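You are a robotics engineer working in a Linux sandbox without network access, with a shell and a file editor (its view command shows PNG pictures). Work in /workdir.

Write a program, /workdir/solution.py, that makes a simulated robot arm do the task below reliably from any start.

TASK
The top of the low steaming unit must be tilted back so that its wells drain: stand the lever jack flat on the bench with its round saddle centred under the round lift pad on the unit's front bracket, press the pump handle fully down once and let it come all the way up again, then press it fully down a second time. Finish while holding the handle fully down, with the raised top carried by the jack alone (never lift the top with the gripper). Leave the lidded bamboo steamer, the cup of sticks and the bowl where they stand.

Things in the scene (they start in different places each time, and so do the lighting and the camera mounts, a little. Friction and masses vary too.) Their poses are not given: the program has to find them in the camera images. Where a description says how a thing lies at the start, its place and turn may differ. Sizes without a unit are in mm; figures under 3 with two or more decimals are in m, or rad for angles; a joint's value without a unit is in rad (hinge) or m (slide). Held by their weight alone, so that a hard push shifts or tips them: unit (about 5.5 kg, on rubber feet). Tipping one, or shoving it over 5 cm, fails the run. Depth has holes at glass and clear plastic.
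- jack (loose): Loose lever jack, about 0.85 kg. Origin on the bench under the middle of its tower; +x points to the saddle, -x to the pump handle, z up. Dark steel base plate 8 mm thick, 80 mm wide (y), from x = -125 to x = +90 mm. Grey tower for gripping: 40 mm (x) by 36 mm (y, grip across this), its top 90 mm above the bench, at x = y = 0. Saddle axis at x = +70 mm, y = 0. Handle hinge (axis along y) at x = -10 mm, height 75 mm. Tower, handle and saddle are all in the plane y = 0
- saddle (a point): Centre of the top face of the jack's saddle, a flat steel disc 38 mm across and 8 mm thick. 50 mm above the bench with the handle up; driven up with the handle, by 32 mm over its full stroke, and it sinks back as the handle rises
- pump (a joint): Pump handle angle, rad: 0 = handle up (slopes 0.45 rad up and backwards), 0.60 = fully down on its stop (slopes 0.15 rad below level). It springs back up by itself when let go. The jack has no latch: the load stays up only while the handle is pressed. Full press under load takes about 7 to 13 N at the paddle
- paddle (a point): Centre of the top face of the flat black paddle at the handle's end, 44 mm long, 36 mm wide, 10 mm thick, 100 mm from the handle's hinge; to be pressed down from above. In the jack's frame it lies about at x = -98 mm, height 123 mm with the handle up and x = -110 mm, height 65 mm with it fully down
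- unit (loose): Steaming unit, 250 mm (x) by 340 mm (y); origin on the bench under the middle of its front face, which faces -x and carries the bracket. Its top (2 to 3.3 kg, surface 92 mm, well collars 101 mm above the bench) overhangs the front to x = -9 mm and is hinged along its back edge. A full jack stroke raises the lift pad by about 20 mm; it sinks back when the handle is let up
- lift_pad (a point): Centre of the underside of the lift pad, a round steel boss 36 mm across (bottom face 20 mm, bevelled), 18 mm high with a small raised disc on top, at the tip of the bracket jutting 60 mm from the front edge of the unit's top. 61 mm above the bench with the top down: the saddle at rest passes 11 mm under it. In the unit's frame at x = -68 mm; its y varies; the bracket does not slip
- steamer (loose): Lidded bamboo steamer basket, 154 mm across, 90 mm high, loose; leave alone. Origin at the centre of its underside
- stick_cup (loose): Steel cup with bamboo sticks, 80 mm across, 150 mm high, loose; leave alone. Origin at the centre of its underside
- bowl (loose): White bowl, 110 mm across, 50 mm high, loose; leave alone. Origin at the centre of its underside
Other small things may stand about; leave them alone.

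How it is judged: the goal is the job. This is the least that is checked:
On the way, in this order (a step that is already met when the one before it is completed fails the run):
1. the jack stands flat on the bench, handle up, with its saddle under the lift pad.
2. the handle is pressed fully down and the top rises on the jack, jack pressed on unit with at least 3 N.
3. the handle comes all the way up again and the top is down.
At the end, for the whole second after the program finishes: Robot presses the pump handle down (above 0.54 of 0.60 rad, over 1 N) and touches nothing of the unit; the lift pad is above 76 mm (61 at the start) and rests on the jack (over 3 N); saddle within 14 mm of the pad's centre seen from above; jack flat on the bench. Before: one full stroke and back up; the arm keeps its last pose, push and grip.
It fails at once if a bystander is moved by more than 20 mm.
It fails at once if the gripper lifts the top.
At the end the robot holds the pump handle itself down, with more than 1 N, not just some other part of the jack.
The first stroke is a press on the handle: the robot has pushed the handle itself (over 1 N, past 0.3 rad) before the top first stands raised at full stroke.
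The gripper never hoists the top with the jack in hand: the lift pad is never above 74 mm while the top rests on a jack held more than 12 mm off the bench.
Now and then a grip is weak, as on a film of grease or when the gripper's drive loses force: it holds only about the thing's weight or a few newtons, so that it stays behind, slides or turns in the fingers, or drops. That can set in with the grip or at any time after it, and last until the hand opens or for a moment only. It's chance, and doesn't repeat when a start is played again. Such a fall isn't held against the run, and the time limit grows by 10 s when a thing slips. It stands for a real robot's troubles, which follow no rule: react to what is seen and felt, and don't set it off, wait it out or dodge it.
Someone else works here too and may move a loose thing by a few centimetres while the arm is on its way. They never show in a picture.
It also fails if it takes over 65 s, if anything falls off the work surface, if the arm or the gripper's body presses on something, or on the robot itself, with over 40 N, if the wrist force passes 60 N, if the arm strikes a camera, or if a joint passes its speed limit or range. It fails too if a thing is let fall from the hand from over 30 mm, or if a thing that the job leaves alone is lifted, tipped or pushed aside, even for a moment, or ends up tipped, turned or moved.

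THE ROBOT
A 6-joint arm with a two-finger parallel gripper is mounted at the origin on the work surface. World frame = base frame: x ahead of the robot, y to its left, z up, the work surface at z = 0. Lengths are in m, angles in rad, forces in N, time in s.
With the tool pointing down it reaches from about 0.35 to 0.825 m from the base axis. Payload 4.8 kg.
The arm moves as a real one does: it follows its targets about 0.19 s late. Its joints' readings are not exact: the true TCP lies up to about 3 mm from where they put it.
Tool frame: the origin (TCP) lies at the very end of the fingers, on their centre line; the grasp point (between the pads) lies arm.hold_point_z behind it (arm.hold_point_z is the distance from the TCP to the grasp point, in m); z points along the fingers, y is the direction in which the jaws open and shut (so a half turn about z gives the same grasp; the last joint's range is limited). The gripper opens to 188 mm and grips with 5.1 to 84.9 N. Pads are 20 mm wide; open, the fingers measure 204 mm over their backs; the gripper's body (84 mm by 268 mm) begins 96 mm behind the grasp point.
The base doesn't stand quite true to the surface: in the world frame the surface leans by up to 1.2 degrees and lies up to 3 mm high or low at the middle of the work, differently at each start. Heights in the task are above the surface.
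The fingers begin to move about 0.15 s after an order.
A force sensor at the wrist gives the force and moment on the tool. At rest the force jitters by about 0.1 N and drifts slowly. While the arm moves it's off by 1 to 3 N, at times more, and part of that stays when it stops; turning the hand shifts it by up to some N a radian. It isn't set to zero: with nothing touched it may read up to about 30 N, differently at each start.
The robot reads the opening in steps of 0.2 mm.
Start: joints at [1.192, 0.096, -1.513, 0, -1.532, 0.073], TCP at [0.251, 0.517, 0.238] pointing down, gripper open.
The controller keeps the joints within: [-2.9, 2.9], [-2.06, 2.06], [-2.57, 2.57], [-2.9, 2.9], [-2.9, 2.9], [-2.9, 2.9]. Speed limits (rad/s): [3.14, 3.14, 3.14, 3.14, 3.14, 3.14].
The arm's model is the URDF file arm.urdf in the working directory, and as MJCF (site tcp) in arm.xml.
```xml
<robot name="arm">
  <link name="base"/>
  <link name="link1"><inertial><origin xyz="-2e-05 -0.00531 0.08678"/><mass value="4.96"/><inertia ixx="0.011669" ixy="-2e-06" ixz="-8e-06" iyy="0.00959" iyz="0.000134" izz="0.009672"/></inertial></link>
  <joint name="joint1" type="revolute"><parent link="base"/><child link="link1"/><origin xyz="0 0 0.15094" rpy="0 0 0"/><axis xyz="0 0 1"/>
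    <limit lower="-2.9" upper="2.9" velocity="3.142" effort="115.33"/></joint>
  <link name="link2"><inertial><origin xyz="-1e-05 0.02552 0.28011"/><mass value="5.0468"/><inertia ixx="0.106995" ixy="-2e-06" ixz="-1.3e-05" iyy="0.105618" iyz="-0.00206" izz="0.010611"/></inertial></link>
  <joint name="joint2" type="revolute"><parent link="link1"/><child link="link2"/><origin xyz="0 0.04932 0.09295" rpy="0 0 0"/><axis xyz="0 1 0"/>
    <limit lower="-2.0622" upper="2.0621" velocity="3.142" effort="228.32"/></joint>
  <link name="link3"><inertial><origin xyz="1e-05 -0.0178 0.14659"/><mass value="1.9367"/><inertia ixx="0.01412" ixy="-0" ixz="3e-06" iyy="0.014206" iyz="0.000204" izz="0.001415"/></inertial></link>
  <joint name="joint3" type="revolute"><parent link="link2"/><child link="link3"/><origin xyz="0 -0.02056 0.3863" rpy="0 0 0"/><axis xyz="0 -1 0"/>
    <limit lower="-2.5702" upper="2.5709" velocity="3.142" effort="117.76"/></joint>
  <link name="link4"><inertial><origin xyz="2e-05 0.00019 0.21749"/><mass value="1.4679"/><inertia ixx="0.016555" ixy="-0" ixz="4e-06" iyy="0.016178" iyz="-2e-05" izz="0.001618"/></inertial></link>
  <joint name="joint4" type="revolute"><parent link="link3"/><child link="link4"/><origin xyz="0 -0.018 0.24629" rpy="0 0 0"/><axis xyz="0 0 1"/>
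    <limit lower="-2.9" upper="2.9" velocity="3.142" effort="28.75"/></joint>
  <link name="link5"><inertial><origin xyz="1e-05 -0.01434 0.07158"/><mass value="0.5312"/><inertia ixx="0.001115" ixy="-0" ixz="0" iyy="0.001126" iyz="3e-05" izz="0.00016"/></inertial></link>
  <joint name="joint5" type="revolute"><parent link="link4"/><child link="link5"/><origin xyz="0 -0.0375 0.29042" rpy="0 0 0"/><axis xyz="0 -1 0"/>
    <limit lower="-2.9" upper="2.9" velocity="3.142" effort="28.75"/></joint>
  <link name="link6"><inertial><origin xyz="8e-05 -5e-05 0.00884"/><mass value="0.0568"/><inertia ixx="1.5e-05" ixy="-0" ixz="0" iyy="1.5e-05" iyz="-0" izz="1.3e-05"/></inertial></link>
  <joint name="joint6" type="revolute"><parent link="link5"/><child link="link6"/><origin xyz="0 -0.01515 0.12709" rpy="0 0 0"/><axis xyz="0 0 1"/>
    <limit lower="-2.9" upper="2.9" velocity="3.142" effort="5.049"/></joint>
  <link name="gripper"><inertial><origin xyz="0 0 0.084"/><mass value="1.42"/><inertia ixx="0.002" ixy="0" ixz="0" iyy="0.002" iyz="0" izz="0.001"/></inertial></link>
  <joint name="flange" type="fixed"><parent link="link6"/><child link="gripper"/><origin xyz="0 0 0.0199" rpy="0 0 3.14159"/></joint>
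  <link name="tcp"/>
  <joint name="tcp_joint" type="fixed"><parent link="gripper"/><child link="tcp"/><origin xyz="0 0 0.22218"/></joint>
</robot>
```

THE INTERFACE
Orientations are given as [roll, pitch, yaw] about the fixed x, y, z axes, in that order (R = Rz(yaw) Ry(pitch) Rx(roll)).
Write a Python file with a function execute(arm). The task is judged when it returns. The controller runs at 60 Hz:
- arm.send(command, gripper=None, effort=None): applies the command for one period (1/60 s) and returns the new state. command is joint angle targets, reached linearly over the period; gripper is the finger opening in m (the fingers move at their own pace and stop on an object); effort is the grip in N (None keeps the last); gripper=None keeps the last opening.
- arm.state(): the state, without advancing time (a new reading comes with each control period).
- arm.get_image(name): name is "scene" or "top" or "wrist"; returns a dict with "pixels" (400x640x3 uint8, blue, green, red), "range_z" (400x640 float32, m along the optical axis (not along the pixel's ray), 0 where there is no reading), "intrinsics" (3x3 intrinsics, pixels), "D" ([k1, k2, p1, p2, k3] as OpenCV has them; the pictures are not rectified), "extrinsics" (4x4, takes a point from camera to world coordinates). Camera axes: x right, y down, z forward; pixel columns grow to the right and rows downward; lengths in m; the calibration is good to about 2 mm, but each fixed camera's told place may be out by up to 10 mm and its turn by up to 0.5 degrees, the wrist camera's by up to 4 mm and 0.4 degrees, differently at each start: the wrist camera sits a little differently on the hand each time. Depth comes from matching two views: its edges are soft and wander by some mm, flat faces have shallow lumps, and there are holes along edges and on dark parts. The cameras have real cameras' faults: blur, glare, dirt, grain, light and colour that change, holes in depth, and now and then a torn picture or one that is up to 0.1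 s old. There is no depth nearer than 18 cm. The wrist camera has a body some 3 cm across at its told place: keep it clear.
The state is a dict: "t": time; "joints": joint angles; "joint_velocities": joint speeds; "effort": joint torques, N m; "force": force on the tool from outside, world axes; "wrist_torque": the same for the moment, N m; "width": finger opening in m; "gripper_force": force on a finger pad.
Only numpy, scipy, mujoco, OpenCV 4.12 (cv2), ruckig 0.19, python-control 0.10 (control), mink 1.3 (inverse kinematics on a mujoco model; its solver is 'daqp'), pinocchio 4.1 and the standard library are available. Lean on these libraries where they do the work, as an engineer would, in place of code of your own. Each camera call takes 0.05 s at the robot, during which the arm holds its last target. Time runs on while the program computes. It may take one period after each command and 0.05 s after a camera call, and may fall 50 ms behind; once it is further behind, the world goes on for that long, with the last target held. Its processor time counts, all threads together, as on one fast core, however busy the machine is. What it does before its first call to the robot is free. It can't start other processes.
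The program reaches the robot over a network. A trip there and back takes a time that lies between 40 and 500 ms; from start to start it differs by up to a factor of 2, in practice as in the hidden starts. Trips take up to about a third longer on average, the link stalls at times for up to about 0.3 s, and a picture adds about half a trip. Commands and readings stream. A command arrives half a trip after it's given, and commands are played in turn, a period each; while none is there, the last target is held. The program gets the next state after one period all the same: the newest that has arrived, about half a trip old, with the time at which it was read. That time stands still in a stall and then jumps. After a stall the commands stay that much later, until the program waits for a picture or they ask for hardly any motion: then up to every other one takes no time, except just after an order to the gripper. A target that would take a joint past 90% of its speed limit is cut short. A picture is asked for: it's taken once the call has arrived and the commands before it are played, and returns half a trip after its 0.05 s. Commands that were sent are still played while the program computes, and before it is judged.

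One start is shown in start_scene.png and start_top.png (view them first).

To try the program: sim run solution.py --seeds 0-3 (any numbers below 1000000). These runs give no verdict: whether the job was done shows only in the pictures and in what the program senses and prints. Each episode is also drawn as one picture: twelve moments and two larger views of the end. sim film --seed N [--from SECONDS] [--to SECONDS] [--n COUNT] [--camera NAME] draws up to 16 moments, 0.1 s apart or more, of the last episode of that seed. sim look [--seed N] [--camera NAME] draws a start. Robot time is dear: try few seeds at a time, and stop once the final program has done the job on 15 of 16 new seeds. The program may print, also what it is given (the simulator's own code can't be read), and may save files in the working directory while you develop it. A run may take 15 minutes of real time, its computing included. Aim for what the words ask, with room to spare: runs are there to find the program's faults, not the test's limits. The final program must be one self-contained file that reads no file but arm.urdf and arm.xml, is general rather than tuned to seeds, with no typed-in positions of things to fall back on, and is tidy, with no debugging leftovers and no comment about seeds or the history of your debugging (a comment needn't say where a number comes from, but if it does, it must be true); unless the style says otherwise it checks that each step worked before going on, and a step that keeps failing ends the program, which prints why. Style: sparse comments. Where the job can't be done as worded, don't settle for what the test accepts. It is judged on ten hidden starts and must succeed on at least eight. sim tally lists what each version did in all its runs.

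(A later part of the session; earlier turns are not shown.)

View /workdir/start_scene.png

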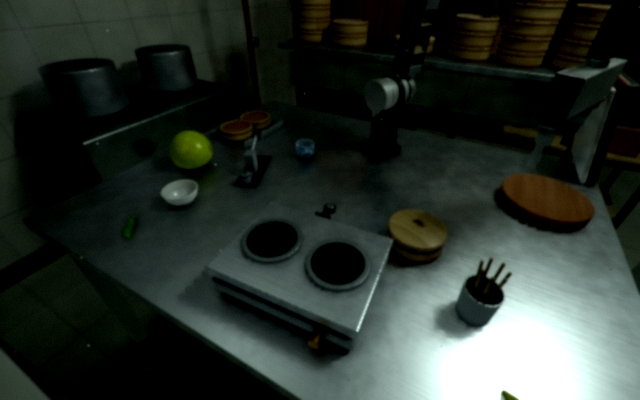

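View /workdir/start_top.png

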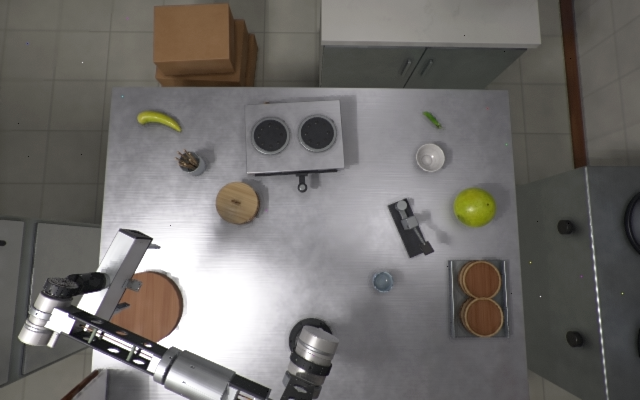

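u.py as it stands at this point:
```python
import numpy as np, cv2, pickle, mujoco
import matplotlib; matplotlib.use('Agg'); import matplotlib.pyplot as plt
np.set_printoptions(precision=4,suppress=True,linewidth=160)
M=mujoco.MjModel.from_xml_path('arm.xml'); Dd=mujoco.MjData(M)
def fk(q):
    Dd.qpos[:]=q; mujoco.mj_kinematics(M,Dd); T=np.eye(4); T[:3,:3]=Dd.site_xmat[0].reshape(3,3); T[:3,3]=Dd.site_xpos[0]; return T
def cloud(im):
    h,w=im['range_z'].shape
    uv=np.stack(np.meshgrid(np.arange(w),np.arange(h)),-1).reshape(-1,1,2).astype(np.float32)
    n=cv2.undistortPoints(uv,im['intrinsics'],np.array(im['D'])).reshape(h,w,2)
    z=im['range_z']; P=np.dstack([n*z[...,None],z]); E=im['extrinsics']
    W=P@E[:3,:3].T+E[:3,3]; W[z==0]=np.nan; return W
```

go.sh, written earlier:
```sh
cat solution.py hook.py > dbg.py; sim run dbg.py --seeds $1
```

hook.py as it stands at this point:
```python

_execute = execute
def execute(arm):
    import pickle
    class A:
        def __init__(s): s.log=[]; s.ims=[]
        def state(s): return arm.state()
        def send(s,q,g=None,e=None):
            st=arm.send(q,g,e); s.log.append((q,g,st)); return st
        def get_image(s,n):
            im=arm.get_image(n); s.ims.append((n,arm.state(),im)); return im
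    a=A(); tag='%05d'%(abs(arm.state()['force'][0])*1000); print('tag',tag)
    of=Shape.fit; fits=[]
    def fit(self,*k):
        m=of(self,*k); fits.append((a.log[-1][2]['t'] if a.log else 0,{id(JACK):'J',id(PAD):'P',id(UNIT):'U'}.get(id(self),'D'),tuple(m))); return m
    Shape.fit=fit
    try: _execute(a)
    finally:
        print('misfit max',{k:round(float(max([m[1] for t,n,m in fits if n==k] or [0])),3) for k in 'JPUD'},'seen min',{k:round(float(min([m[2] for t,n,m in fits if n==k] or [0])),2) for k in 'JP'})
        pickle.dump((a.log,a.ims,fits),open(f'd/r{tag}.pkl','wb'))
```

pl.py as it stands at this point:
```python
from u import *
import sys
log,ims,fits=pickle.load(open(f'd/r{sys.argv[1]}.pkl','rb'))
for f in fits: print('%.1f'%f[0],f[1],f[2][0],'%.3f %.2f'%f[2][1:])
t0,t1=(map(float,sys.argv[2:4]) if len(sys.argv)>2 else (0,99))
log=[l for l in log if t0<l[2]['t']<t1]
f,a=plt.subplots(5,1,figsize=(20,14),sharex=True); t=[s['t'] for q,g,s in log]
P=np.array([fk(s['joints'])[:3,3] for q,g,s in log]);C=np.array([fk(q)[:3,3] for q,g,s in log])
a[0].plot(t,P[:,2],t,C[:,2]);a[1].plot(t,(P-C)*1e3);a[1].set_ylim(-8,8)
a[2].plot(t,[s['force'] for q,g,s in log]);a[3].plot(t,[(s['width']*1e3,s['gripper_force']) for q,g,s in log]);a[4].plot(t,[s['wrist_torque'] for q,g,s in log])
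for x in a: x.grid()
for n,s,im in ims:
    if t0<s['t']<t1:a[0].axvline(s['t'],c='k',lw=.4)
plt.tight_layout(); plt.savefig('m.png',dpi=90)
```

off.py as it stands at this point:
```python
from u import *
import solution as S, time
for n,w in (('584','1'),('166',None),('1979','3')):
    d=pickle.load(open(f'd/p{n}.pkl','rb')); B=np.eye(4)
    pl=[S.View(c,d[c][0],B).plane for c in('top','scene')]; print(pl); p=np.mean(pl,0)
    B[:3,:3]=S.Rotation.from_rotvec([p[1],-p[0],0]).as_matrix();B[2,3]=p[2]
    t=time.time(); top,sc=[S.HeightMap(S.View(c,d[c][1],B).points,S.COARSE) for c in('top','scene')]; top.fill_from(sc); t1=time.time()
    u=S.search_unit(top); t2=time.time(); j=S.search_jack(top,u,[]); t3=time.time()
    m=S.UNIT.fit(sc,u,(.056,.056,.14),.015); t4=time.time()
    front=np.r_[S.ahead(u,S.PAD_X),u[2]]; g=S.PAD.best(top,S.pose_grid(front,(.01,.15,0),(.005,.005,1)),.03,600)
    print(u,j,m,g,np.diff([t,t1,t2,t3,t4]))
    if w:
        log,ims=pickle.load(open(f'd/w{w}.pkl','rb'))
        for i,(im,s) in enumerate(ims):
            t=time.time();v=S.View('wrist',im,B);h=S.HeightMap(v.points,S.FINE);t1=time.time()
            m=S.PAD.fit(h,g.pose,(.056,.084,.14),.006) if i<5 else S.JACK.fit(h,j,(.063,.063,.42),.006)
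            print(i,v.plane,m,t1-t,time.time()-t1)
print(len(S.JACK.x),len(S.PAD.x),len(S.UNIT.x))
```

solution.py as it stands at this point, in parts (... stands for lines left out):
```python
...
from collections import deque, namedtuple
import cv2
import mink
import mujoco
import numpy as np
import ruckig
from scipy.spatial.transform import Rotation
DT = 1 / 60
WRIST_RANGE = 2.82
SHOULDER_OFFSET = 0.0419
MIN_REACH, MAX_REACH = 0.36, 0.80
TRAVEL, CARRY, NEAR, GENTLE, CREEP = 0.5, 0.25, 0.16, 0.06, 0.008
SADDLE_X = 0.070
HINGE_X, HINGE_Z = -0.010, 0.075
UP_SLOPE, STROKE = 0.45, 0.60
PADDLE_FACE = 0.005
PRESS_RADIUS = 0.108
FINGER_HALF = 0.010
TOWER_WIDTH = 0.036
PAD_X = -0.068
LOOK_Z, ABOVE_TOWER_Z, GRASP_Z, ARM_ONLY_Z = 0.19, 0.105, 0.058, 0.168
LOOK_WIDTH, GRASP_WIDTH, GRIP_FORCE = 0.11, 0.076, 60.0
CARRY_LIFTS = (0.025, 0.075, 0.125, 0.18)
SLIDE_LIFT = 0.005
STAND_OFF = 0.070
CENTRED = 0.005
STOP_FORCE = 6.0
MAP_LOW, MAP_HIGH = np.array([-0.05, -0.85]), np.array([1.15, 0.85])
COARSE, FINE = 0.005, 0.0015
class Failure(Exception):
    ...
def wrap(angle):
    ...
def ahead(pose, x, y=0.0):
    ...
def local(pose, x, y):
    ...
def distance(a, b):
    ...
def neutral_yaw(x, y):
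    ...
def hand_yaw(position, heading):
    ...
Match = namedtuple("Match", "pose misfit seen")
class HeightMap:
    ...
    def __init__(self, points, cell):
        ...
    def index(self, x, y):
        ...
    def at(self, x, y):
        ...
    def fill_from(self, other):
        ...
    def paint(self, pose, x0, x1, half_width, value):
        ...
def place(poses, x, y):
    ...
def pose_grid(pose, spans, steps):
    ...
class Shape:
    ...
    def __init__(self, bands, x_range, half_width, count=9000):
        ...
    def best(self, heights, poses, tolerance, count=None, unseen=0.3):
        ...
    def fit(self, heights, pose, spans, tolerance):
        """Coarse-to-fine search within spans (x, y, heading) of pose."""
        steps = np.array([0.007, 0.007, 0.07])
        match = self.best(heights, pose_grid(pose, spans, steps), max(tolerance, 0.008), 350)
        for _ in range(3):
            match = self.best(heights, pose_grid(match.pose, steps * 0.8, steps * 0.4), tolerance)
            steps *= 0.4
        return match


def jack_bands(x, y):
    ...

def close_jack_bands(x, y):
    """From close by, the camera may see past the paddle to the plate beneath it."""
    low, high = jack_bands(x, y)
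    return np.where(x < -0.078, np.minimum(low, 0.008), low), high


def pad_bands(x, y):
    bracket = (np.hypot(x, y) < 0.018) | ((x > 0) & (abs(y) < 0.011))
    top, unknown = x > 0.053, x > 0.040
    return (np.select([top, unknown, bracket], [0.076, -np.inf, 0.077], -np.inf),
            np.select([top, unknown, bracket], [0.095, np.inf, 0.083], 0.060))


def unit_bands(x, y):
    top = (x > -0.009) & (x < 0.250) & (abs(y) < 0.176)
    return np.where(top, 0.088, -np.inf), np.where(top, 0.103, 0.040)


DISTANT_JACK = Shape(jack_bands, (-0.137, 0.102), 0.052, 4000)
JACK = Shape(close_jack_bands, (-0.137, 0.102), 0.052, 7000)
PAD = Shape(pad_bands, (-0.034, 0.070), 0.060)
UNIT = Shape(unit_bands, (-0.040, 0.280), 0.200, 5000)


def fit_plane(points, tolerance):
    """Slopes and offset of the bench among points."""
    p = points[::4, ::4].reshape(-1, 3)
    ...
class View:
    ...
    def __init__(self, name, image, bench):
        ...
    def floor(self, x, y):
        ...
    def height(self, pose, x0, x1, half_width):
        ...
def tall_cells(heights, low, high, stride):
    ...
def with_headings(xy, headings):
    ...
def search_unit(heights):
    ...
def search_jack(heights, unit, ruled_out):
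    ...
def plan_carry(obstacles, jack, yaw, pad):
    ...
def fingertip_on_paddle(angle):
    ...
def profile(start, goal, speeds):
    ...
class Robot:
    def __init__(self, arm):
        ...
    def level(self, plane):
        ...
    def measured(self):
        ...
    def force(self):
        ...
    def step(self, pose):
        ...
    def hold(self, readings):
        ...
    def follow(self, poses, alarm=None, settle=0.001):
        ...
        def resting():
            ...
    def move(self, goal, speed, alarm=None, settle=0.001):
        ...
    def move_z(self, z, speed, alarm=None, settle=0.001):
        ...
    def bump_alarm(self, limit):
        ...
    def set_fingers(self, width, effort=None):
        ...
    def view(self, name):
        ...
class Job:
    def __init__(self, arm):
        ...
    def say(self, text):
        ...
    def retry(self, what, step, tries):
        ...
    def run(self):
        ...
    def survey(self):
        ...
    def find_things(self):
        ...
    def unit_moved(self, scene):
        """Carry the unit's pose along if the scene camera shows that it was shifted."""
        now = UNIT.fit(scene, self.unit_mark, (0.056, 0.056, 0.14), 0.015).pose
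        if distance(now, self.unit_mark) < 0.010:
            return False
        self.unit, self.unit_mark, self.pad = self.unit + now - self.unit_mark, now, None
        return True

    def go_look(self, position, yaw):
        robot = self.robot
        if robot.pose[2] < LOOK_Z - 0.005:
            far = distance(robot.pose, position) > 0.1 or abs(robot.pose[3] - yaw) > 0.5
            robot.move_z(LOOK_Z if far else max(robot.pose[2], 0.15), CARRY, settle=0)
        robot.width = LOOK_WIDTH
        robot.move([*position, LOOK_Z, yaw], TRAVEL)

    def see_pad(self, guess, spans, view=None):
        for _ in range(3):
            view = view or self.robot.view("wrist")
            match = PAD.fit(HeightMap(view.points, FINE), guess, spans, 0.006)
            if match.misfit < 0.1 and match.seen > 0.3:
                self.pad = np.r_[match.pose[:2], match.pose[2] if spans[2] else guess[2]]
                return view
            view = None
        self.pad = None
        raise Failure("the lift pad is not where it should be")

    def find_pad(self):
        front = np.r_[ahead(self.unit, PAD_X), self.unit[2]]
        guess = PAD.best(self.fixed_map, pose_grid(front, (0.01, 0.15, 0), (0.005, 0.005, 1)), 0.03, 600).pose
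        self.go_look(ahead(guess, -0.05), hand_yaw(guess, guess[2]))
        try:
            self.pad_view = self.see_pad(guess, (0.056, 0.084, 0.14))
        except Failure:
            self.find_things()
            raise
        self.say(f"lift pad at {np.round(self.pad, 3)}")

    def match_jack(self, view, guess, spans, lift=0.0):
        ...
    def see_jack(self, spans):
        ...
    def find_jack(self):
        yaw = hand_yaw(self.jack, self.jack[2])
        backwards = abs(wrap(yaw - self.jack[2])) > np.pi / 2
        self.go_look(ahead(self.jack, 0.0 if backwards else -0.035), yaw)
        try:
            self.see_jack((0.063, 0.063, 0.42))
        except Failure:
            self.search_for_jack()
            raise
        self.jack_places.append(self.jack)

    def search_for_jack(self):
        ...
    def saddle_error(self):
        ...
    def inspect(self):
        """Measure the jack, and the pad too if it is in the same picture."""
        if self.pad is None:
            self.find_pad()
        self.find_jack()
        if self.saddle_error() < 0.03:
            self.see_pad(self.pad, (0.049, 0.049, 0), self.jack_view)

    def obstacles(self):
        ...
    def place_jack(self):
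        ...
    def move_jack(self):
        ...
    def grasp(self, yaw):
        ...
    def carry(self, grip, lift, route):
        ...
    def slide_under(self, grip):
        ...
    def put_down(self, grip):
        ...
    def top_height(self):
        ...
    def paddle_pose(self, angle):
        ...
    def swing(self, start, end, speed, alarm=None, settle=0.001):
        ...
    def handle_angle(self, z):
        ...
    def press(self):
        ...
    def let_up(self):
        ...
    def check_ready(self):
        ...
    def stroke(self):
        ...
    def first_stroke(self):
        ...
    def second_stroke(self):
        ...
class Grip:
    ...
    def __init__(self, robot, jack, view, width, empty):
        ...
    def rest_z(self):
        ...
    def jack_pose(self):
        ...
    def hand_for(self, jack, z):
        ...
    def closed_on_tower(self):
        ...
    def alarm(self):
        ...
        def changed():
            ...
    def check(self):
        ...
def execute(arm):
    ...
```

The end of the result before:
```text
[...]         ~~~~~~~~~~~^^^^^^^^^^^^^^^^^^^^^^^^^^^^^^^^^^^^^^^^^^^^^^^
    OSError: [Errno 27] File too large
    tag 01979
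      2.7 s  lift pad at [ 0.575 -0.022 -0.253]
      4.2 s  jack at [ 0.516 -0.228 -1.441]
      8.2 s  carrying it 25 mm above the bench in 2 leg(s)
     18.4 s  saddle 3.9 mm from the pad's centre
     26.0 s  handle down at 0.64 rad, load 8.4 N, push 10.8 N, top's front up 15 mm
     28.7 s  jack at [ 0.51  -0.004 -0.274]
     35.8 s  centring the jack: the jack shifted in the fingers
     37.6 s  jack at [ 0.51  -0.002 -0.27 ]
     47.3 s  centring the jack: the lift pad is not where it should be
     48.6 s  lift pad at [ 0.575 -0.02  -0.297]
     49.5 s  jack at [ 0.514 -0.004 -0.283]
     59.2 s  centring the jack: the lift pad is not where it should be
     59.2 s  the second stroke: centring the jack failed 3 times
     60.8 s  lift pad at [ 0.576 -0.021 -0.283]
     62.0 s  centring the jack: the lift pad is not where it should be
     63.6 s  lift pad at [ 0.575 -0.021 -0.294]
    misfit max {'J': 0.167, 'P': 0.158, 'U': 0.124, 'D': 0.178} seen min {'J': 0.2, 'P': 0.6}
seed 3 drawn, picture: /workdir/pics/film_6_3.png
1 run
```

```bash
cd /workdir; ls -la d; ulimit -f; python - <<'E'
s=open('hook.py').read()
s=s.replace("im=arm.get_image(n); s.ims.append((n,arm.state(),im)); return im","im=arm.get_image(n); s.ims.append((n,arm.state(),im)); return im")
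s=s.replace("        pickle.dump(","""        a.ims=[(n,st,dict(im,pixels=cv2.imencode('.jpg',im['pixels'])[1],range_z=cv2.imencode('.png',(np.minimum(im['range_z'],3)*1e4).astype(np.uint16))[1])) for n,st,im in a.ims]
        pickle.dump(""")
s=s.replace("st=arm.send(q,g,e);","st=arm.send(q,g,e); assert st['t']<TMAX;")
open('hook.py','w').write(s)
s=open('u.py').read()+"""
def load(tag):
    log,ims,fits=pickle.load(open(f'd/r{tag}.pkl','rb'))
    ims=[(n,st,dict(im,pixels=cv2.imdecode(im['pixels'],1),range_z=cv2.imdecode(im['range_z'],-1).astype(np.float32)/1e4)) for n,st,im in ims]
    return log,ims,fits
"""
open('u.py','w').write(s)
E
echo '(cat solution.py hook.py; echo "TMAX=${2:-99}") > dbg.py; sim run dbg.py --seeds $1' > go.sh
sh go.sh 3 30 | grep -v '^      '; python pl.py 01979
```

View /workdir/m.png

```text
total 125712
drwxr-xr-x 2 agent agent     4096 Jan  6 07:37 .
drwxr-xr-x 6 agent agent     4096 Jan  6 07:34 ..
-rw-r--r-- 1 agent agent 10755382 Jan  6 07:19 p166.pkl
-rw-r--r-- 1 agent agent 10755382 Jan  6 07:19 p1979.pkl
-rw-r--r-- 1 agent agent 10755382 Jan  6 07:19 p584.pkl
-rw-r--r-- 1 agent agent 67108864 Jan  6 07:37 r01979.pkl
-rw-r--r-- 1 agent agent 14683190 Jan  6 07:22 w1.pkl
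-rw-r--r-- 1 agent agent 14656917 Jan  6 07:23 w3.pkl
unlimited
seed 3: stopped at 30.03 s: the program stopped with an error, or used up its computing time (30.03 s, 0.51 s of it while the program computed)
  peaks (forces smoothed over 0.04 s; joint_speed as a share of its limit): {'wrist_N': 10.83, 'joint_speed': 0.42}; upsets: ['jack was moved 25 mm at 2.5 s']
  printed:
    Traceback (most recent call last):
    AssertionError
    tag 01979
     18.4 s  jack at [ 0.508 -0.    -0.288]
     28.1 s  jack at [ 0.513 -0.003 -0.296]
    misfit max {'J': 0.127, 'P': 0.091, 'U': 0.124, 'D': 0.178} seen min {'J': 0.22, 'P': 0.62}
seed 3 drawn, picture: /workdir/pics/film_7_3.png
1 run
0.0 U [ 0.6436 -0.0139 -0.2545] 0.124 0.85
0.0 U [ 0.6576 -0.0011 -0.25  ] 0.085 0.85
0.0 D [ 0.5305 -0.2555 -1.4294] 0.178 0.80
2.7 P [ 0.5746 -0.0209 -0.2808] 0.013 0.79
4.2 J [ 0.5159 -0.2282 -1.4451] 0.105 0.71
4.2 U [ 0.6584 -0.0005 -0.2612] 0.082 0.83
6.0 J [ 0.5161 -0.2292 -1.4339] 0.097 0.49
7.6 J [ 0.5156 -0.2292 -1.4384] 0.116 0.37
8.2 J [ 0.5156 -0.2292 -1.4272] 0.122 0.34
12.7 J [ 0.4408  0.0191 -0.2863] 0.102 0.32
18.4 J [ 0.508  -0.0004 -0.288 ] 0.090 0.58
18.4 P [ 0.5797 -0.0235 -0.2718] 0.066 0.62
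19.9 J [ 0.5086 -0.0001 -0.2992] 0.089 0.37
21.4 J [ 0.5077  0.0002 -0.3037] 0.127 0.25
22.1 J [ 0.5092 -0.0003 -0.297 ] 0.119 0.22
23.4 J [ 0.5088  0.001  -0.292 ] 0.106 0.22
28.1 J [ 0.5127 -0.0031 -0.2962] 0.088 0.58
28.1 P [ 0.5845 -0.0249 -0.2763] 0.091 0.62
29.6 J [ 0.5139 -0.003  -0.3007] 0.101 0.37
```

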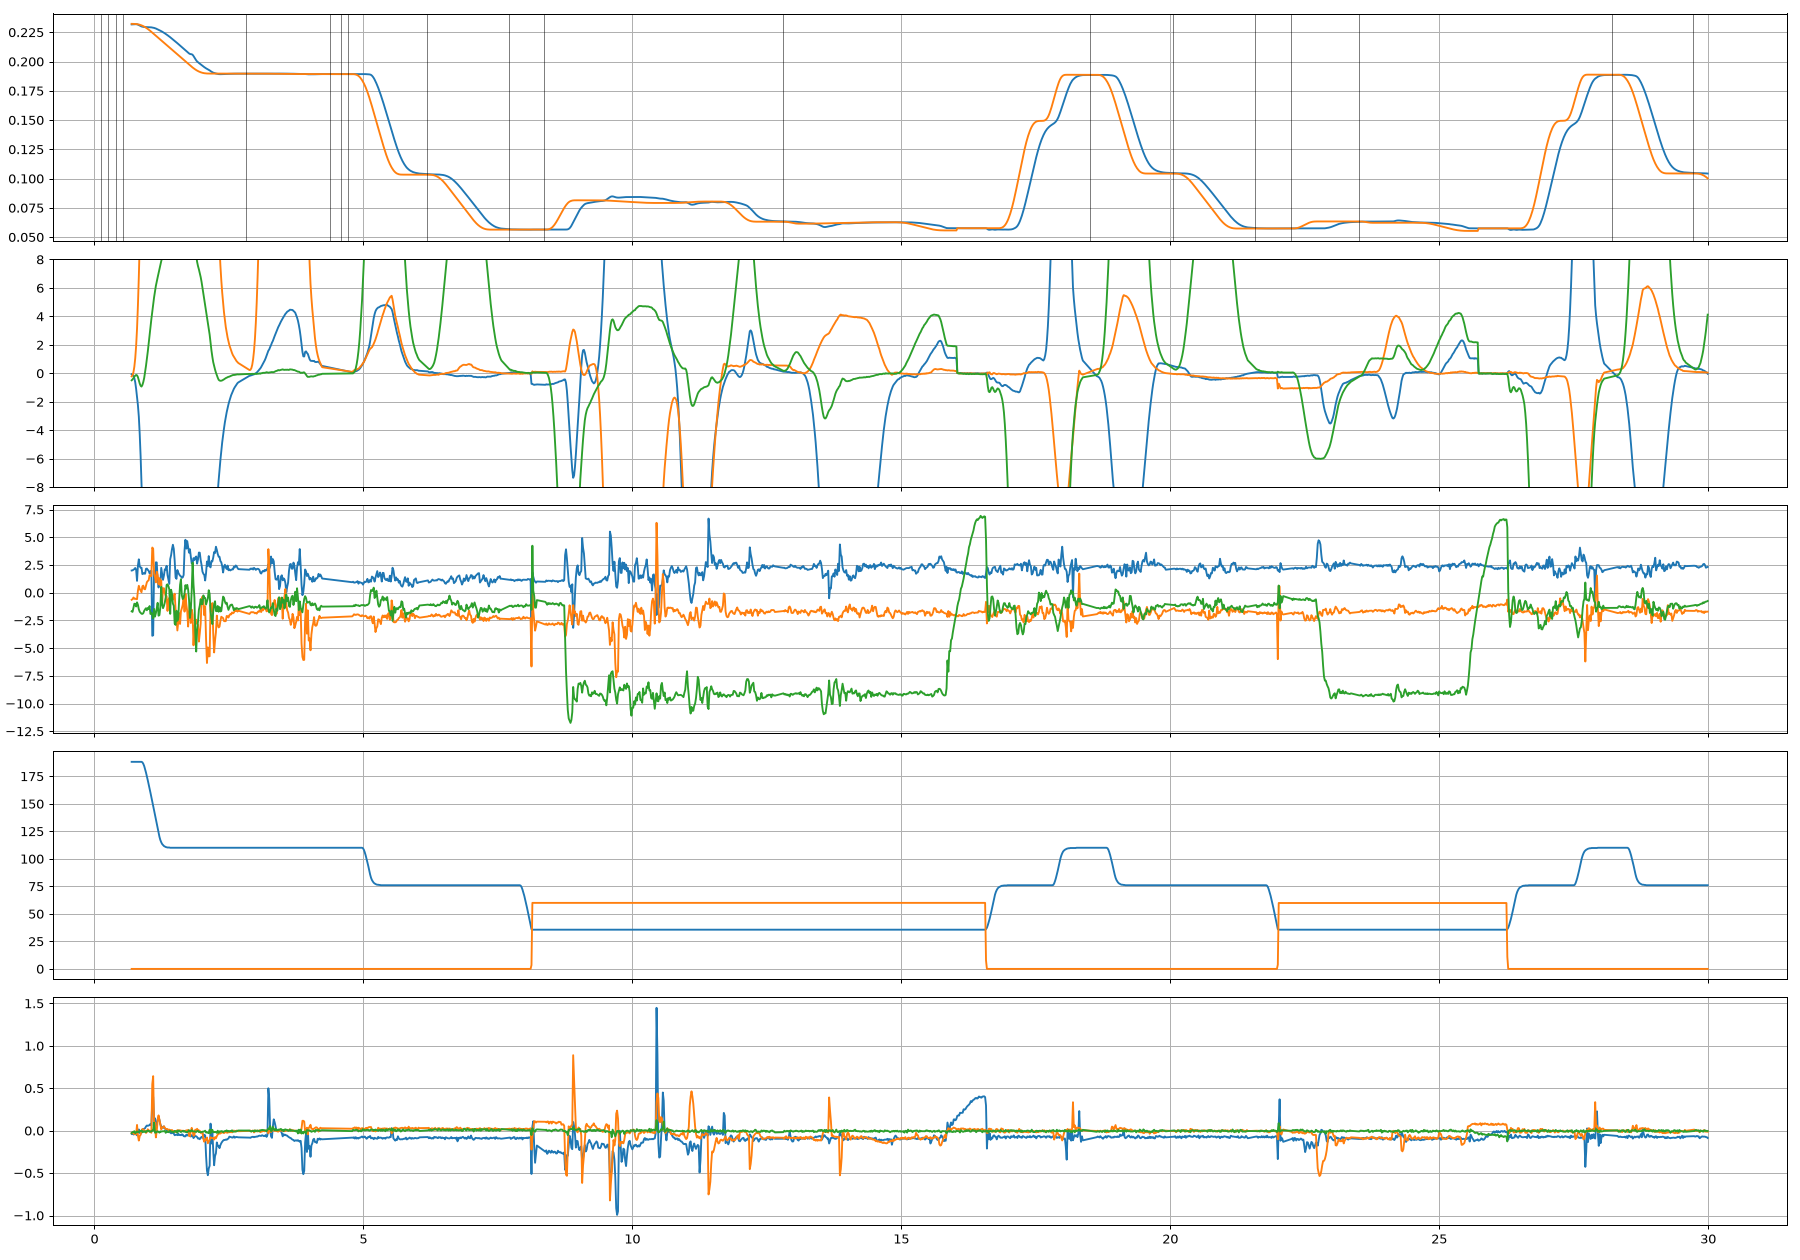

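```bash
cd /workdir; sed -i "s/log,ims,fits=pickle.load(open(f'd\/r{sys.argv\[1\]}.pkl','rb'))/log,ims,fits=load(sys.argv[1])/" pl.py; cat > off3.py <<'E'
from u import *
import solution as S
log,ims,fits=load('01979')
B=np.eye(4);p=np.mean([S.View(n,im,B).plane for n,s,im in ims[:2]],0)
B[:3,:3]=S.Rotation.from_rotvec([p[1],-p[0],0]).as_matrix();B[2,3]=p[2]
sel=[im for n,s,im in ims if n=='wrist' and any(abs(s['t']-t)<.3 for t in (2.7,18.4,12.7,22.1))]
f,a=plt.subplots(len(sel),2,figsize=(20,20))
pose=np.array([.5746,-.0209,-.2808])
for r,im in enumerate(sel):
    h=S.HeightMap(S.View('wrist',im,B).points,S.FINE)
    x,y=np.meshgrid(np.arange(-.2,.08,.0005),np.arange(-.07,.07,.0005))
    a[r,0].imshow(h.at(*S.ahead(pose,x,y)),extent=[-.2,.08,.07,-.07],vmin=0,vmax=.1,cmap='turbo');a[r,0].grid();a[r,1].imshow(im['pixels'])
plt.tight_layout(); plt.savefig('m.png',dpi=80)
E
python off3.py
```

View /workdir/m.png

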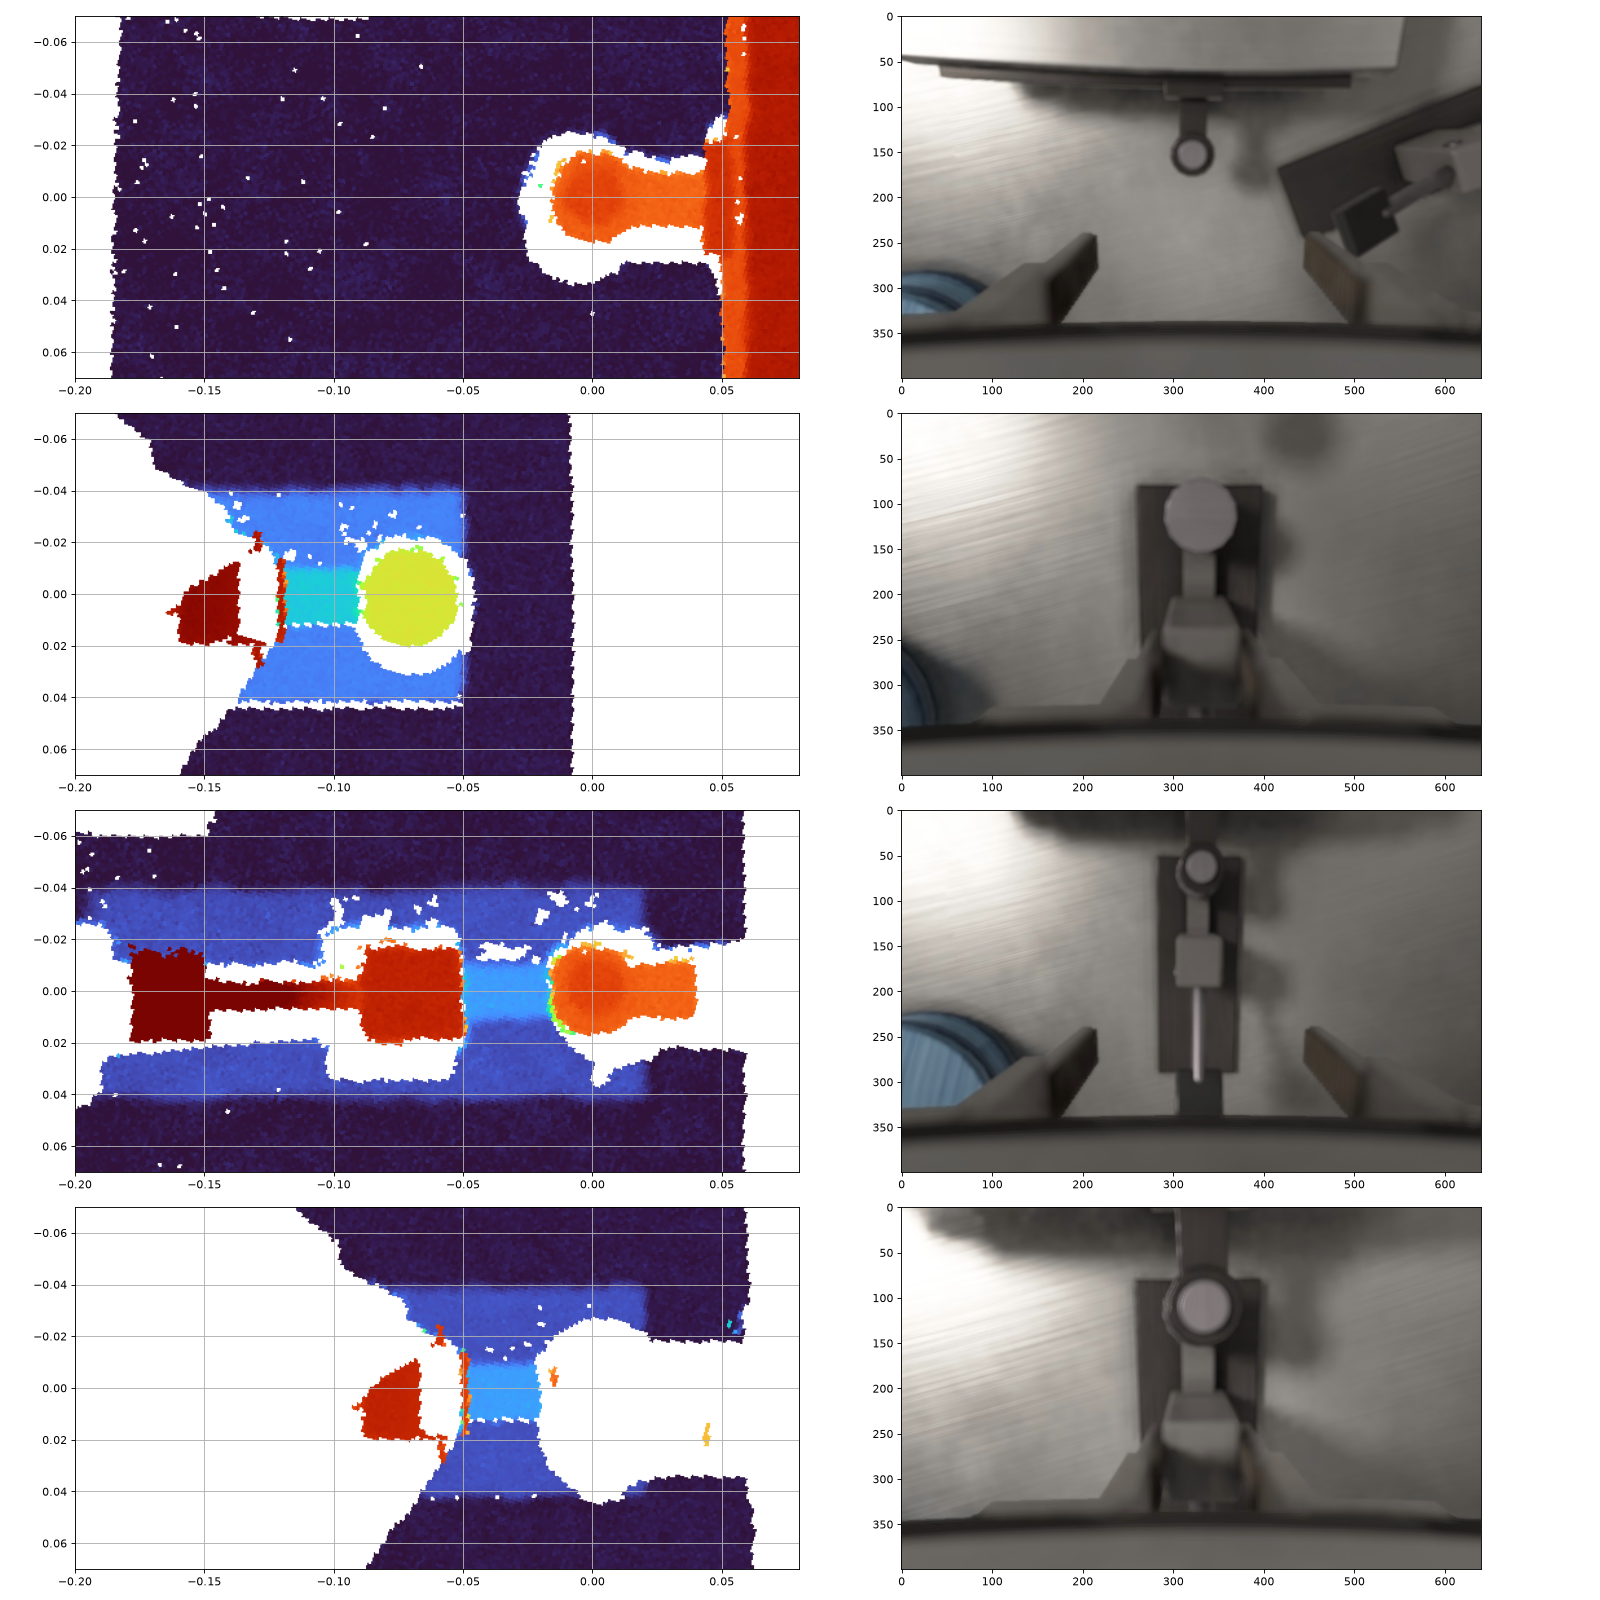

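```bash
cd /workdir; cat > ed.py <<'E'
s=open('solution.py').read()
def rep(a,b):
    global s
    assert s.count(a)==1,(s.count(a),a)
    s=s.replace(a,b)
def between(a,b,new):
    global s
    i=s.index(a); j=s.index(b,i); s=s[:i]+new+s[j:]
def save(): open('solution.py','w').write(s)
E
python - <<'E'
from ed import *
between("def pad_bands","def unit_bands",'''def pad_bands(x, y):
    bracket = (np.hypot(x, y) < 0.017) | ((x > 0) & (abs(y) < 0.0105))
    return np.where(bracket, 0.076, -np.inf), np.where(bracket, 0.083, 0.062)


''')
rep("PAD = Shape(pad_bands, (-0.034, 0.070), 0.060)","PAD = Shape(pad_bands, (-0.028, 0.032), 0.028, 4000)")
rep('''        """Coarse-to-fine search within spans (x, y, heading) of pose."""
        steps = np.array([0.007, 0.007, 0.07])
''','''        """Coarse-to-fine search within spans (x, y, heading) of pose; a span of 0 fixes that value."""
        steps = np.array([0.007, 0.007, 0.07])
        free = np.array(spans) > 0
''')
rep("pose_grid(match.pose, steps * 0.8, steps * 0.4)","pose_grid(match.pose, steps * 0.8 * free, steps * 0.4)")
between("    def see_pad","    def find_pad",'''    def see_pad(self, guess, view=None):
        for _ in range(3):
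            view = view or self.robot.view("wrist")
            heights = HeightMap(view.points, FINE)
            heights.z = np.nan_to_num(heights.z)
            match = PAD.fit(heights, guess, (0.056, 0.07, 0), 0.006)
            if match.misfit < 0.22:
                self.pad = match.pose
                return view
            view = None
        self.pad = None
        raise Failure("the lift pad is not where it should be")

''')
rep("self.see_pad(guess, (0.056, 0.084, 0.14))","self.see_pad(guess)")
rep("self.see_pad(self.pad, (0.049, 0.049, 0), self.jack_view)","self.see_pad(self.pad, self.jack_view)")
rep("0.0 if backwards else -0.035","0.0 if backwards else -0.025")
between("    def go_look","    def see_pad",'''    def go_look(self, position, yaw):
        robot = self.robot
        far = distance(robot.pose, position) > 0.09 or abs(robot.pose[3] - yaw) > 0.3
        if far and robot.pose[2] < LOOK_Z - 0.01:
            robot.move_z(LOOK_Z, CARRY, settle=0)

        def open_when_clear():
            if robot.pose[2] > 0.14:
                robot.width = LOOK_WIDTH
        robot.move([*position, LOOK_Z, yaw], TRAVEL if far else CARRY, open_when_clear)
        robot.set_fingers(LOOK_WIDTH)

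''')
save()
E
cat > off4.py <<'E'
from u import *
import solution as S
def pf(im,B,pose):
    h=S.HeightMap(S.View('wrist',im,B).points,S.FINE);h.z=np.nan_to_num(h.z); return S.PAD.fit(h,np.array(pose),(.056,.07,0),.006)
log,ims,fits=load('01979')
B=np.eye(4);p=np.mean([S.View(n,im,B).plane for n,s,im in ims[:2]],0)
B[:3,:3]=S.Rotation.from_rotvec([p[1],-p[0],0]).as_matrix();B[2,3]=p[2]
for n,s,im in ims:
    if n=='wrist': print(s['t'],pf(im,B,[.58,-.03,-.26]))
for w,g in(('3',[.58,-.03,-.26]),('1',[.63,.08,-.18])):
  for im,s in pickle.load(open(f'd/w{w}.pkl','rb'))[1][:5]: print(pf(im,B if w=='3' else np.eye(4),g))
E
python off4.py; sh go.sh 3;  python pl.py 01979 17 45
```

View /workdir/m.png

```text
2.8167 Match(pose=array([ 0.5752, -0.021 , -0.26  ]), misfit=np.float32(0.082367234), seen=np.float64(1.0))
4.375 Match(pose=array([ 0.4972, -0.0894, -0.26  ]), misfit=np.float32(0.3951005), seen=np.float64(1.0))
6.1833 Match(pose=array([ 0.4972, -0.0894, -0.26  ]), misfit=np.float32(0.3951005), seen=np.float64(1.0))
7.7083 Match(pose=array([ 0.4972, -0.0894, -0.26  ]), misfit=np.float32(0.3951005), seen=np.float64(1.0))
8.3667 Match(pose=array([ 0.4972, -0.0894, -0.26  ]), misfit=np.float32(0.3951005), seen=np.float64(1.0))
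12.7917 Match(pose=array([ 0.4972, -0.0894, -0.26  ]), misfit=np.float32(0.3951005), seen=np.float64(1.0))
18.5167 Match(pose=array([ 0.5745, -0.0218, -0.26  ]), misfit=np.float32(0.07739262), seen=np.float64(1.0))
20.0583 Match(pose=array([ 0.575 , -0.0214, -0.26  ]), misfit=np.float32(0.0636581), seen=np.float64(1.0))
21.5833 Match(pose=array([ 0.575 , -0.0214, -0.26  ]), misfit=np.float32(0.364105), seen=np.float64(1.0))
22.2417 Match(pose=array([ 0.5623, -0.015 , -0.26  ]), misfit=np.float32(0.38758707), seen=np.float64(1.0))
23.5 Match(pose=array([ 0.5748, -0.0207, -0.26  ]), misfit=np.float32(0.26005024), seen=np.float64(1.0))
28.2083 Match(pose=array([ 0.5754, -0.022 , -0.26  ]), misfit=np.float32(0.075156055), seen=np.float64(1.0))
29.725 Match(pose=array([ 0.575 , -0.0214, -0.26  ]), misfit=np.float32(0.08234219), seen=np.float64(1.0))
Match(pose=array([ 0.5741, -0.0207, -0.26  ]), misfit=np.float32(0.088802226), seen=np.float64(1.0))
Match(pose=array([ 0.5752, -0.0208, -0.26  ]), misfit=np.float32(0.080826215), seen=np.float64(1.0))
Match(pose=array([ 0.572 , -0.0224, -0.26  ]), misfit=np.float32(0.269747), seen=np.float64(1.0))
Match(pose=array([ 0.5732, -0.0217, -0.26  ]), misfit=np.float32(0.2601174), seen=np.float64(1.0))
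Match(pose=array([ 0.5743, -0.0217, -0.26  ]), misfit=np.float32(0.08389332), seen=np.float64(1.0))
Match(pose=array([ 0.6233,  0.0708, -0.18  ]), misfit=np.float32(0.08867442), seen=np.float64(1.0))
Match(pose=array([ 0.6257,  0.0708, -0.18  ]), misfit=np.float32(0.079642065), seen=np.float64(1.0))
Match(pose=array([ 0.6217,  0.0715, -0.18  ]), misfit=np.float32(0.2938342), seen=np.float64(1.0))
Match(pose=array([ 0.6228,  0.0706, -0.18  ]), misfit=np.float32(0.26909637), seen=np.float64(1.0))
Match(pose=array([ 0.6229,  0.0709, -0.18  ]), misfit=np.float32(0.10436725), seen=np.float64(1.0))
seed 3: ran (36.77 s, 0.56 s of it while the program computed)
  peaks (forces smoothed over 0.04 s; joint_speed as a share of its limit): {'wrist_N': 20.75, 'joint_speed': 0.41}; upsets: ['jack was moved 25 mm at 2.3 s']
  printed:
    tag 01979
      2.7 s  lift pad at [ 0.575 -0.021 -0.254]
      4.2 s  jack at [ 0.516 -0.229 -1.434]
      8.2 s  carrying it 25 mm above the bench in 2 leg(s)
     18.4 s  saddle 1.8 mm from the pad's centre
     25.9 s  handle down at 0.64 rad, load 8.2 N, push 10.3 N, top's front up 15 mm
     28.6 s  saddle 1.8 mm from the pad's centre
     35.1 s  handle down at 0.64 rad, load 9.4 N, push 10.9 N, top's front up 15 mm
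     35.1 s  done: holding the handle down with the top raised
    misfit max {'J': 0.12, 'P': 0.085, 'U': 0.124, 'D': 0.178} seen min {'J': 0.32, 'P': 1.0}
seed 3 drawn, picture: /workdir/pics/film_8_3.png
1 run
0.0 U [ 0.6436 -0.0139 -0.2545] 0.124 0.85
0.0 U [ 0.6576 -0.0011 -0.25  ] 0.085 0.85
0.0 D [ 0.5305 -0.2555 -1.4294] 0.178 0.80
2.7 P [ 0.5755 -0.0213 -0.2545] 0.085 1.00
4.2 J [ 0.5158 -0.2287 -1.4339] 0.101 0.70
4.2 U [ 0.6572 -0.0025 -0.25  ] 0.095 0.84
6.0 J [ 0.5164 -0.2297 -1.4316] 0.104 0.50
7.5 J [ 0.5156 -0.2291 -1.4294] 0.115 0.36
8.2 J [ 0.5161 -0.2291 -1.4339] 0.120 0.34
12.8 J [ 0.4397  0.015  -0.2534] 0.110 0.32
18.4 J [ 0.5085 -0.0031 -0.256 ] 0.083 0.58
18.4 P [ 0.5744 -0.021  -0.2545] 0.072 1.00
28.6 J [ 0.509  -0.0032 -0.256 ] 0.082 0.58
28.6 P [ 0.5748 -0.0211 -0.2545] 0.074 1.00
```

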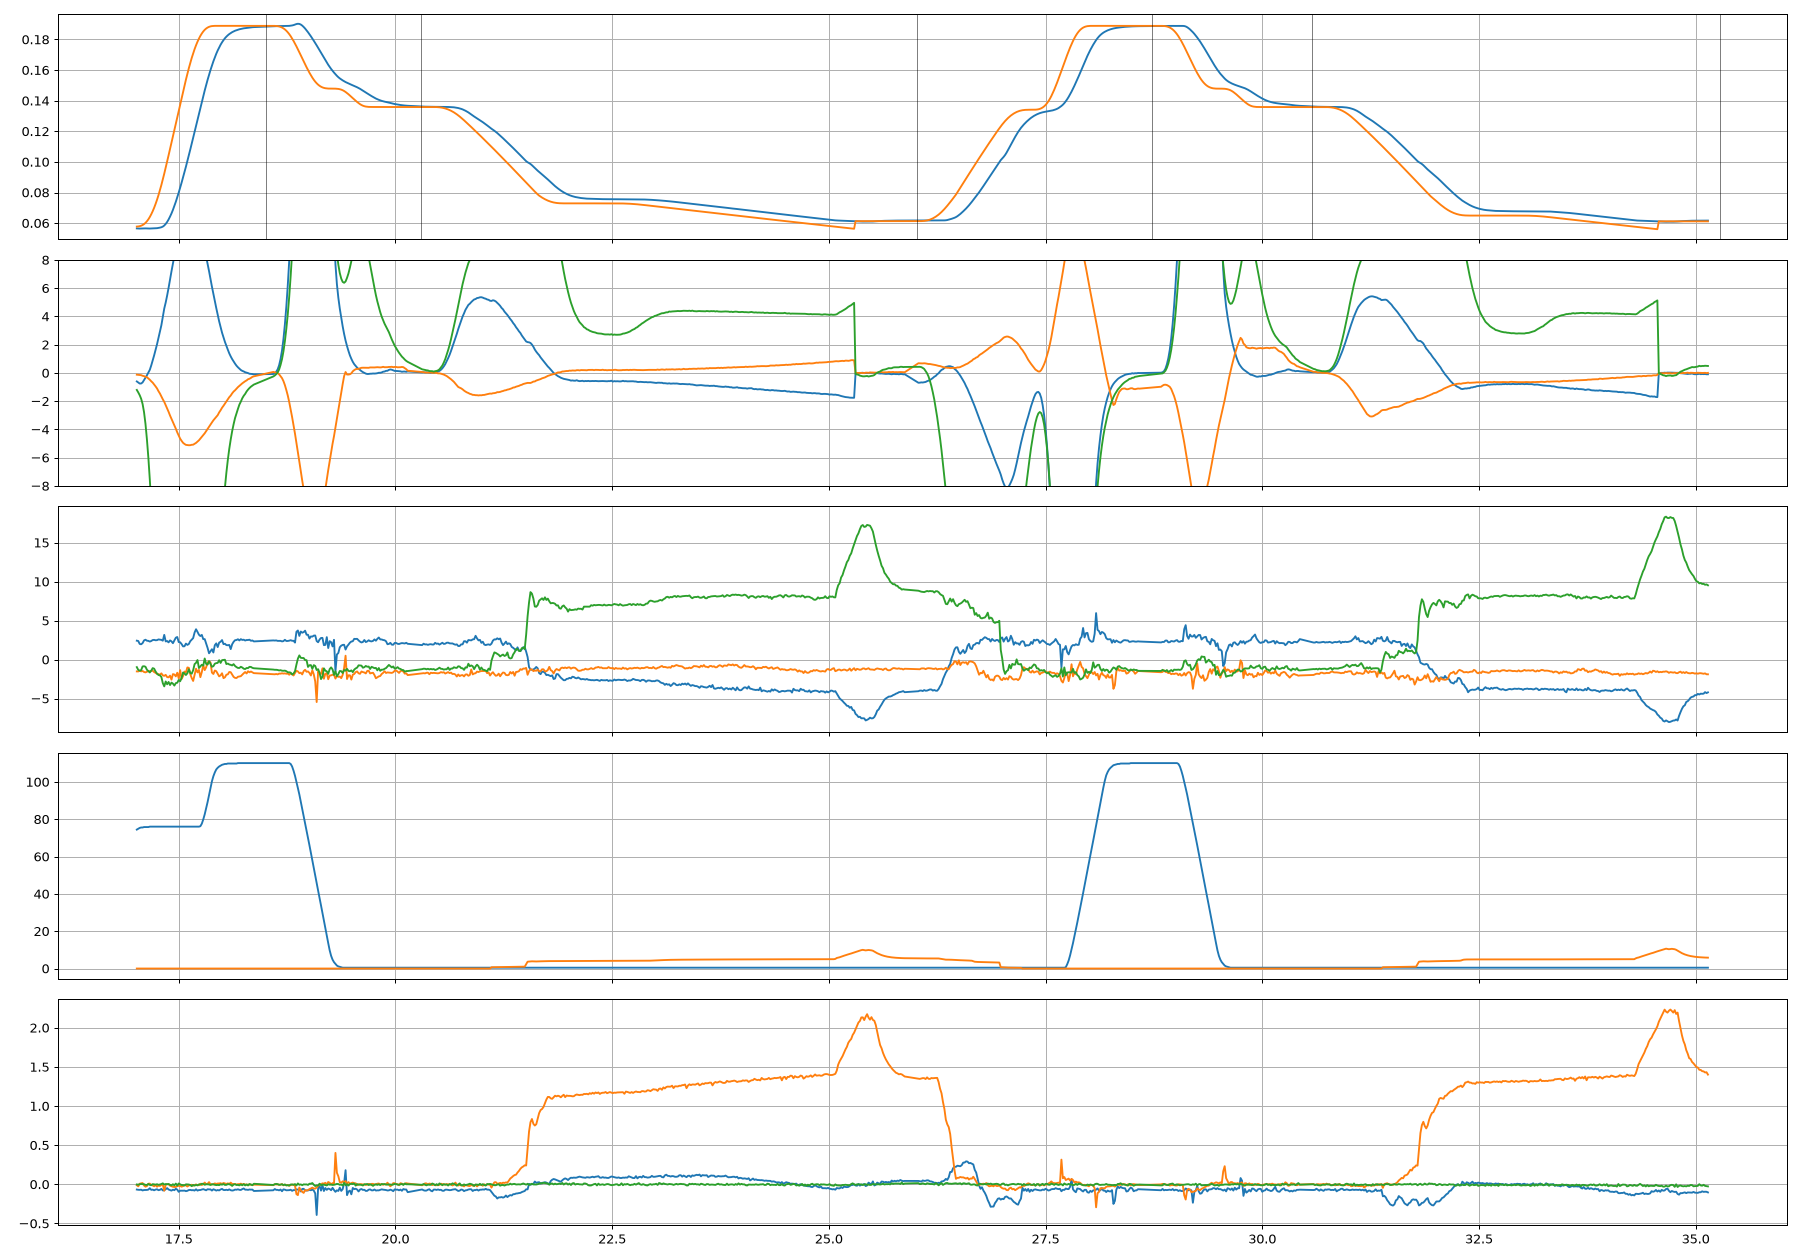

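View /workdir/pics/film_8_3.png

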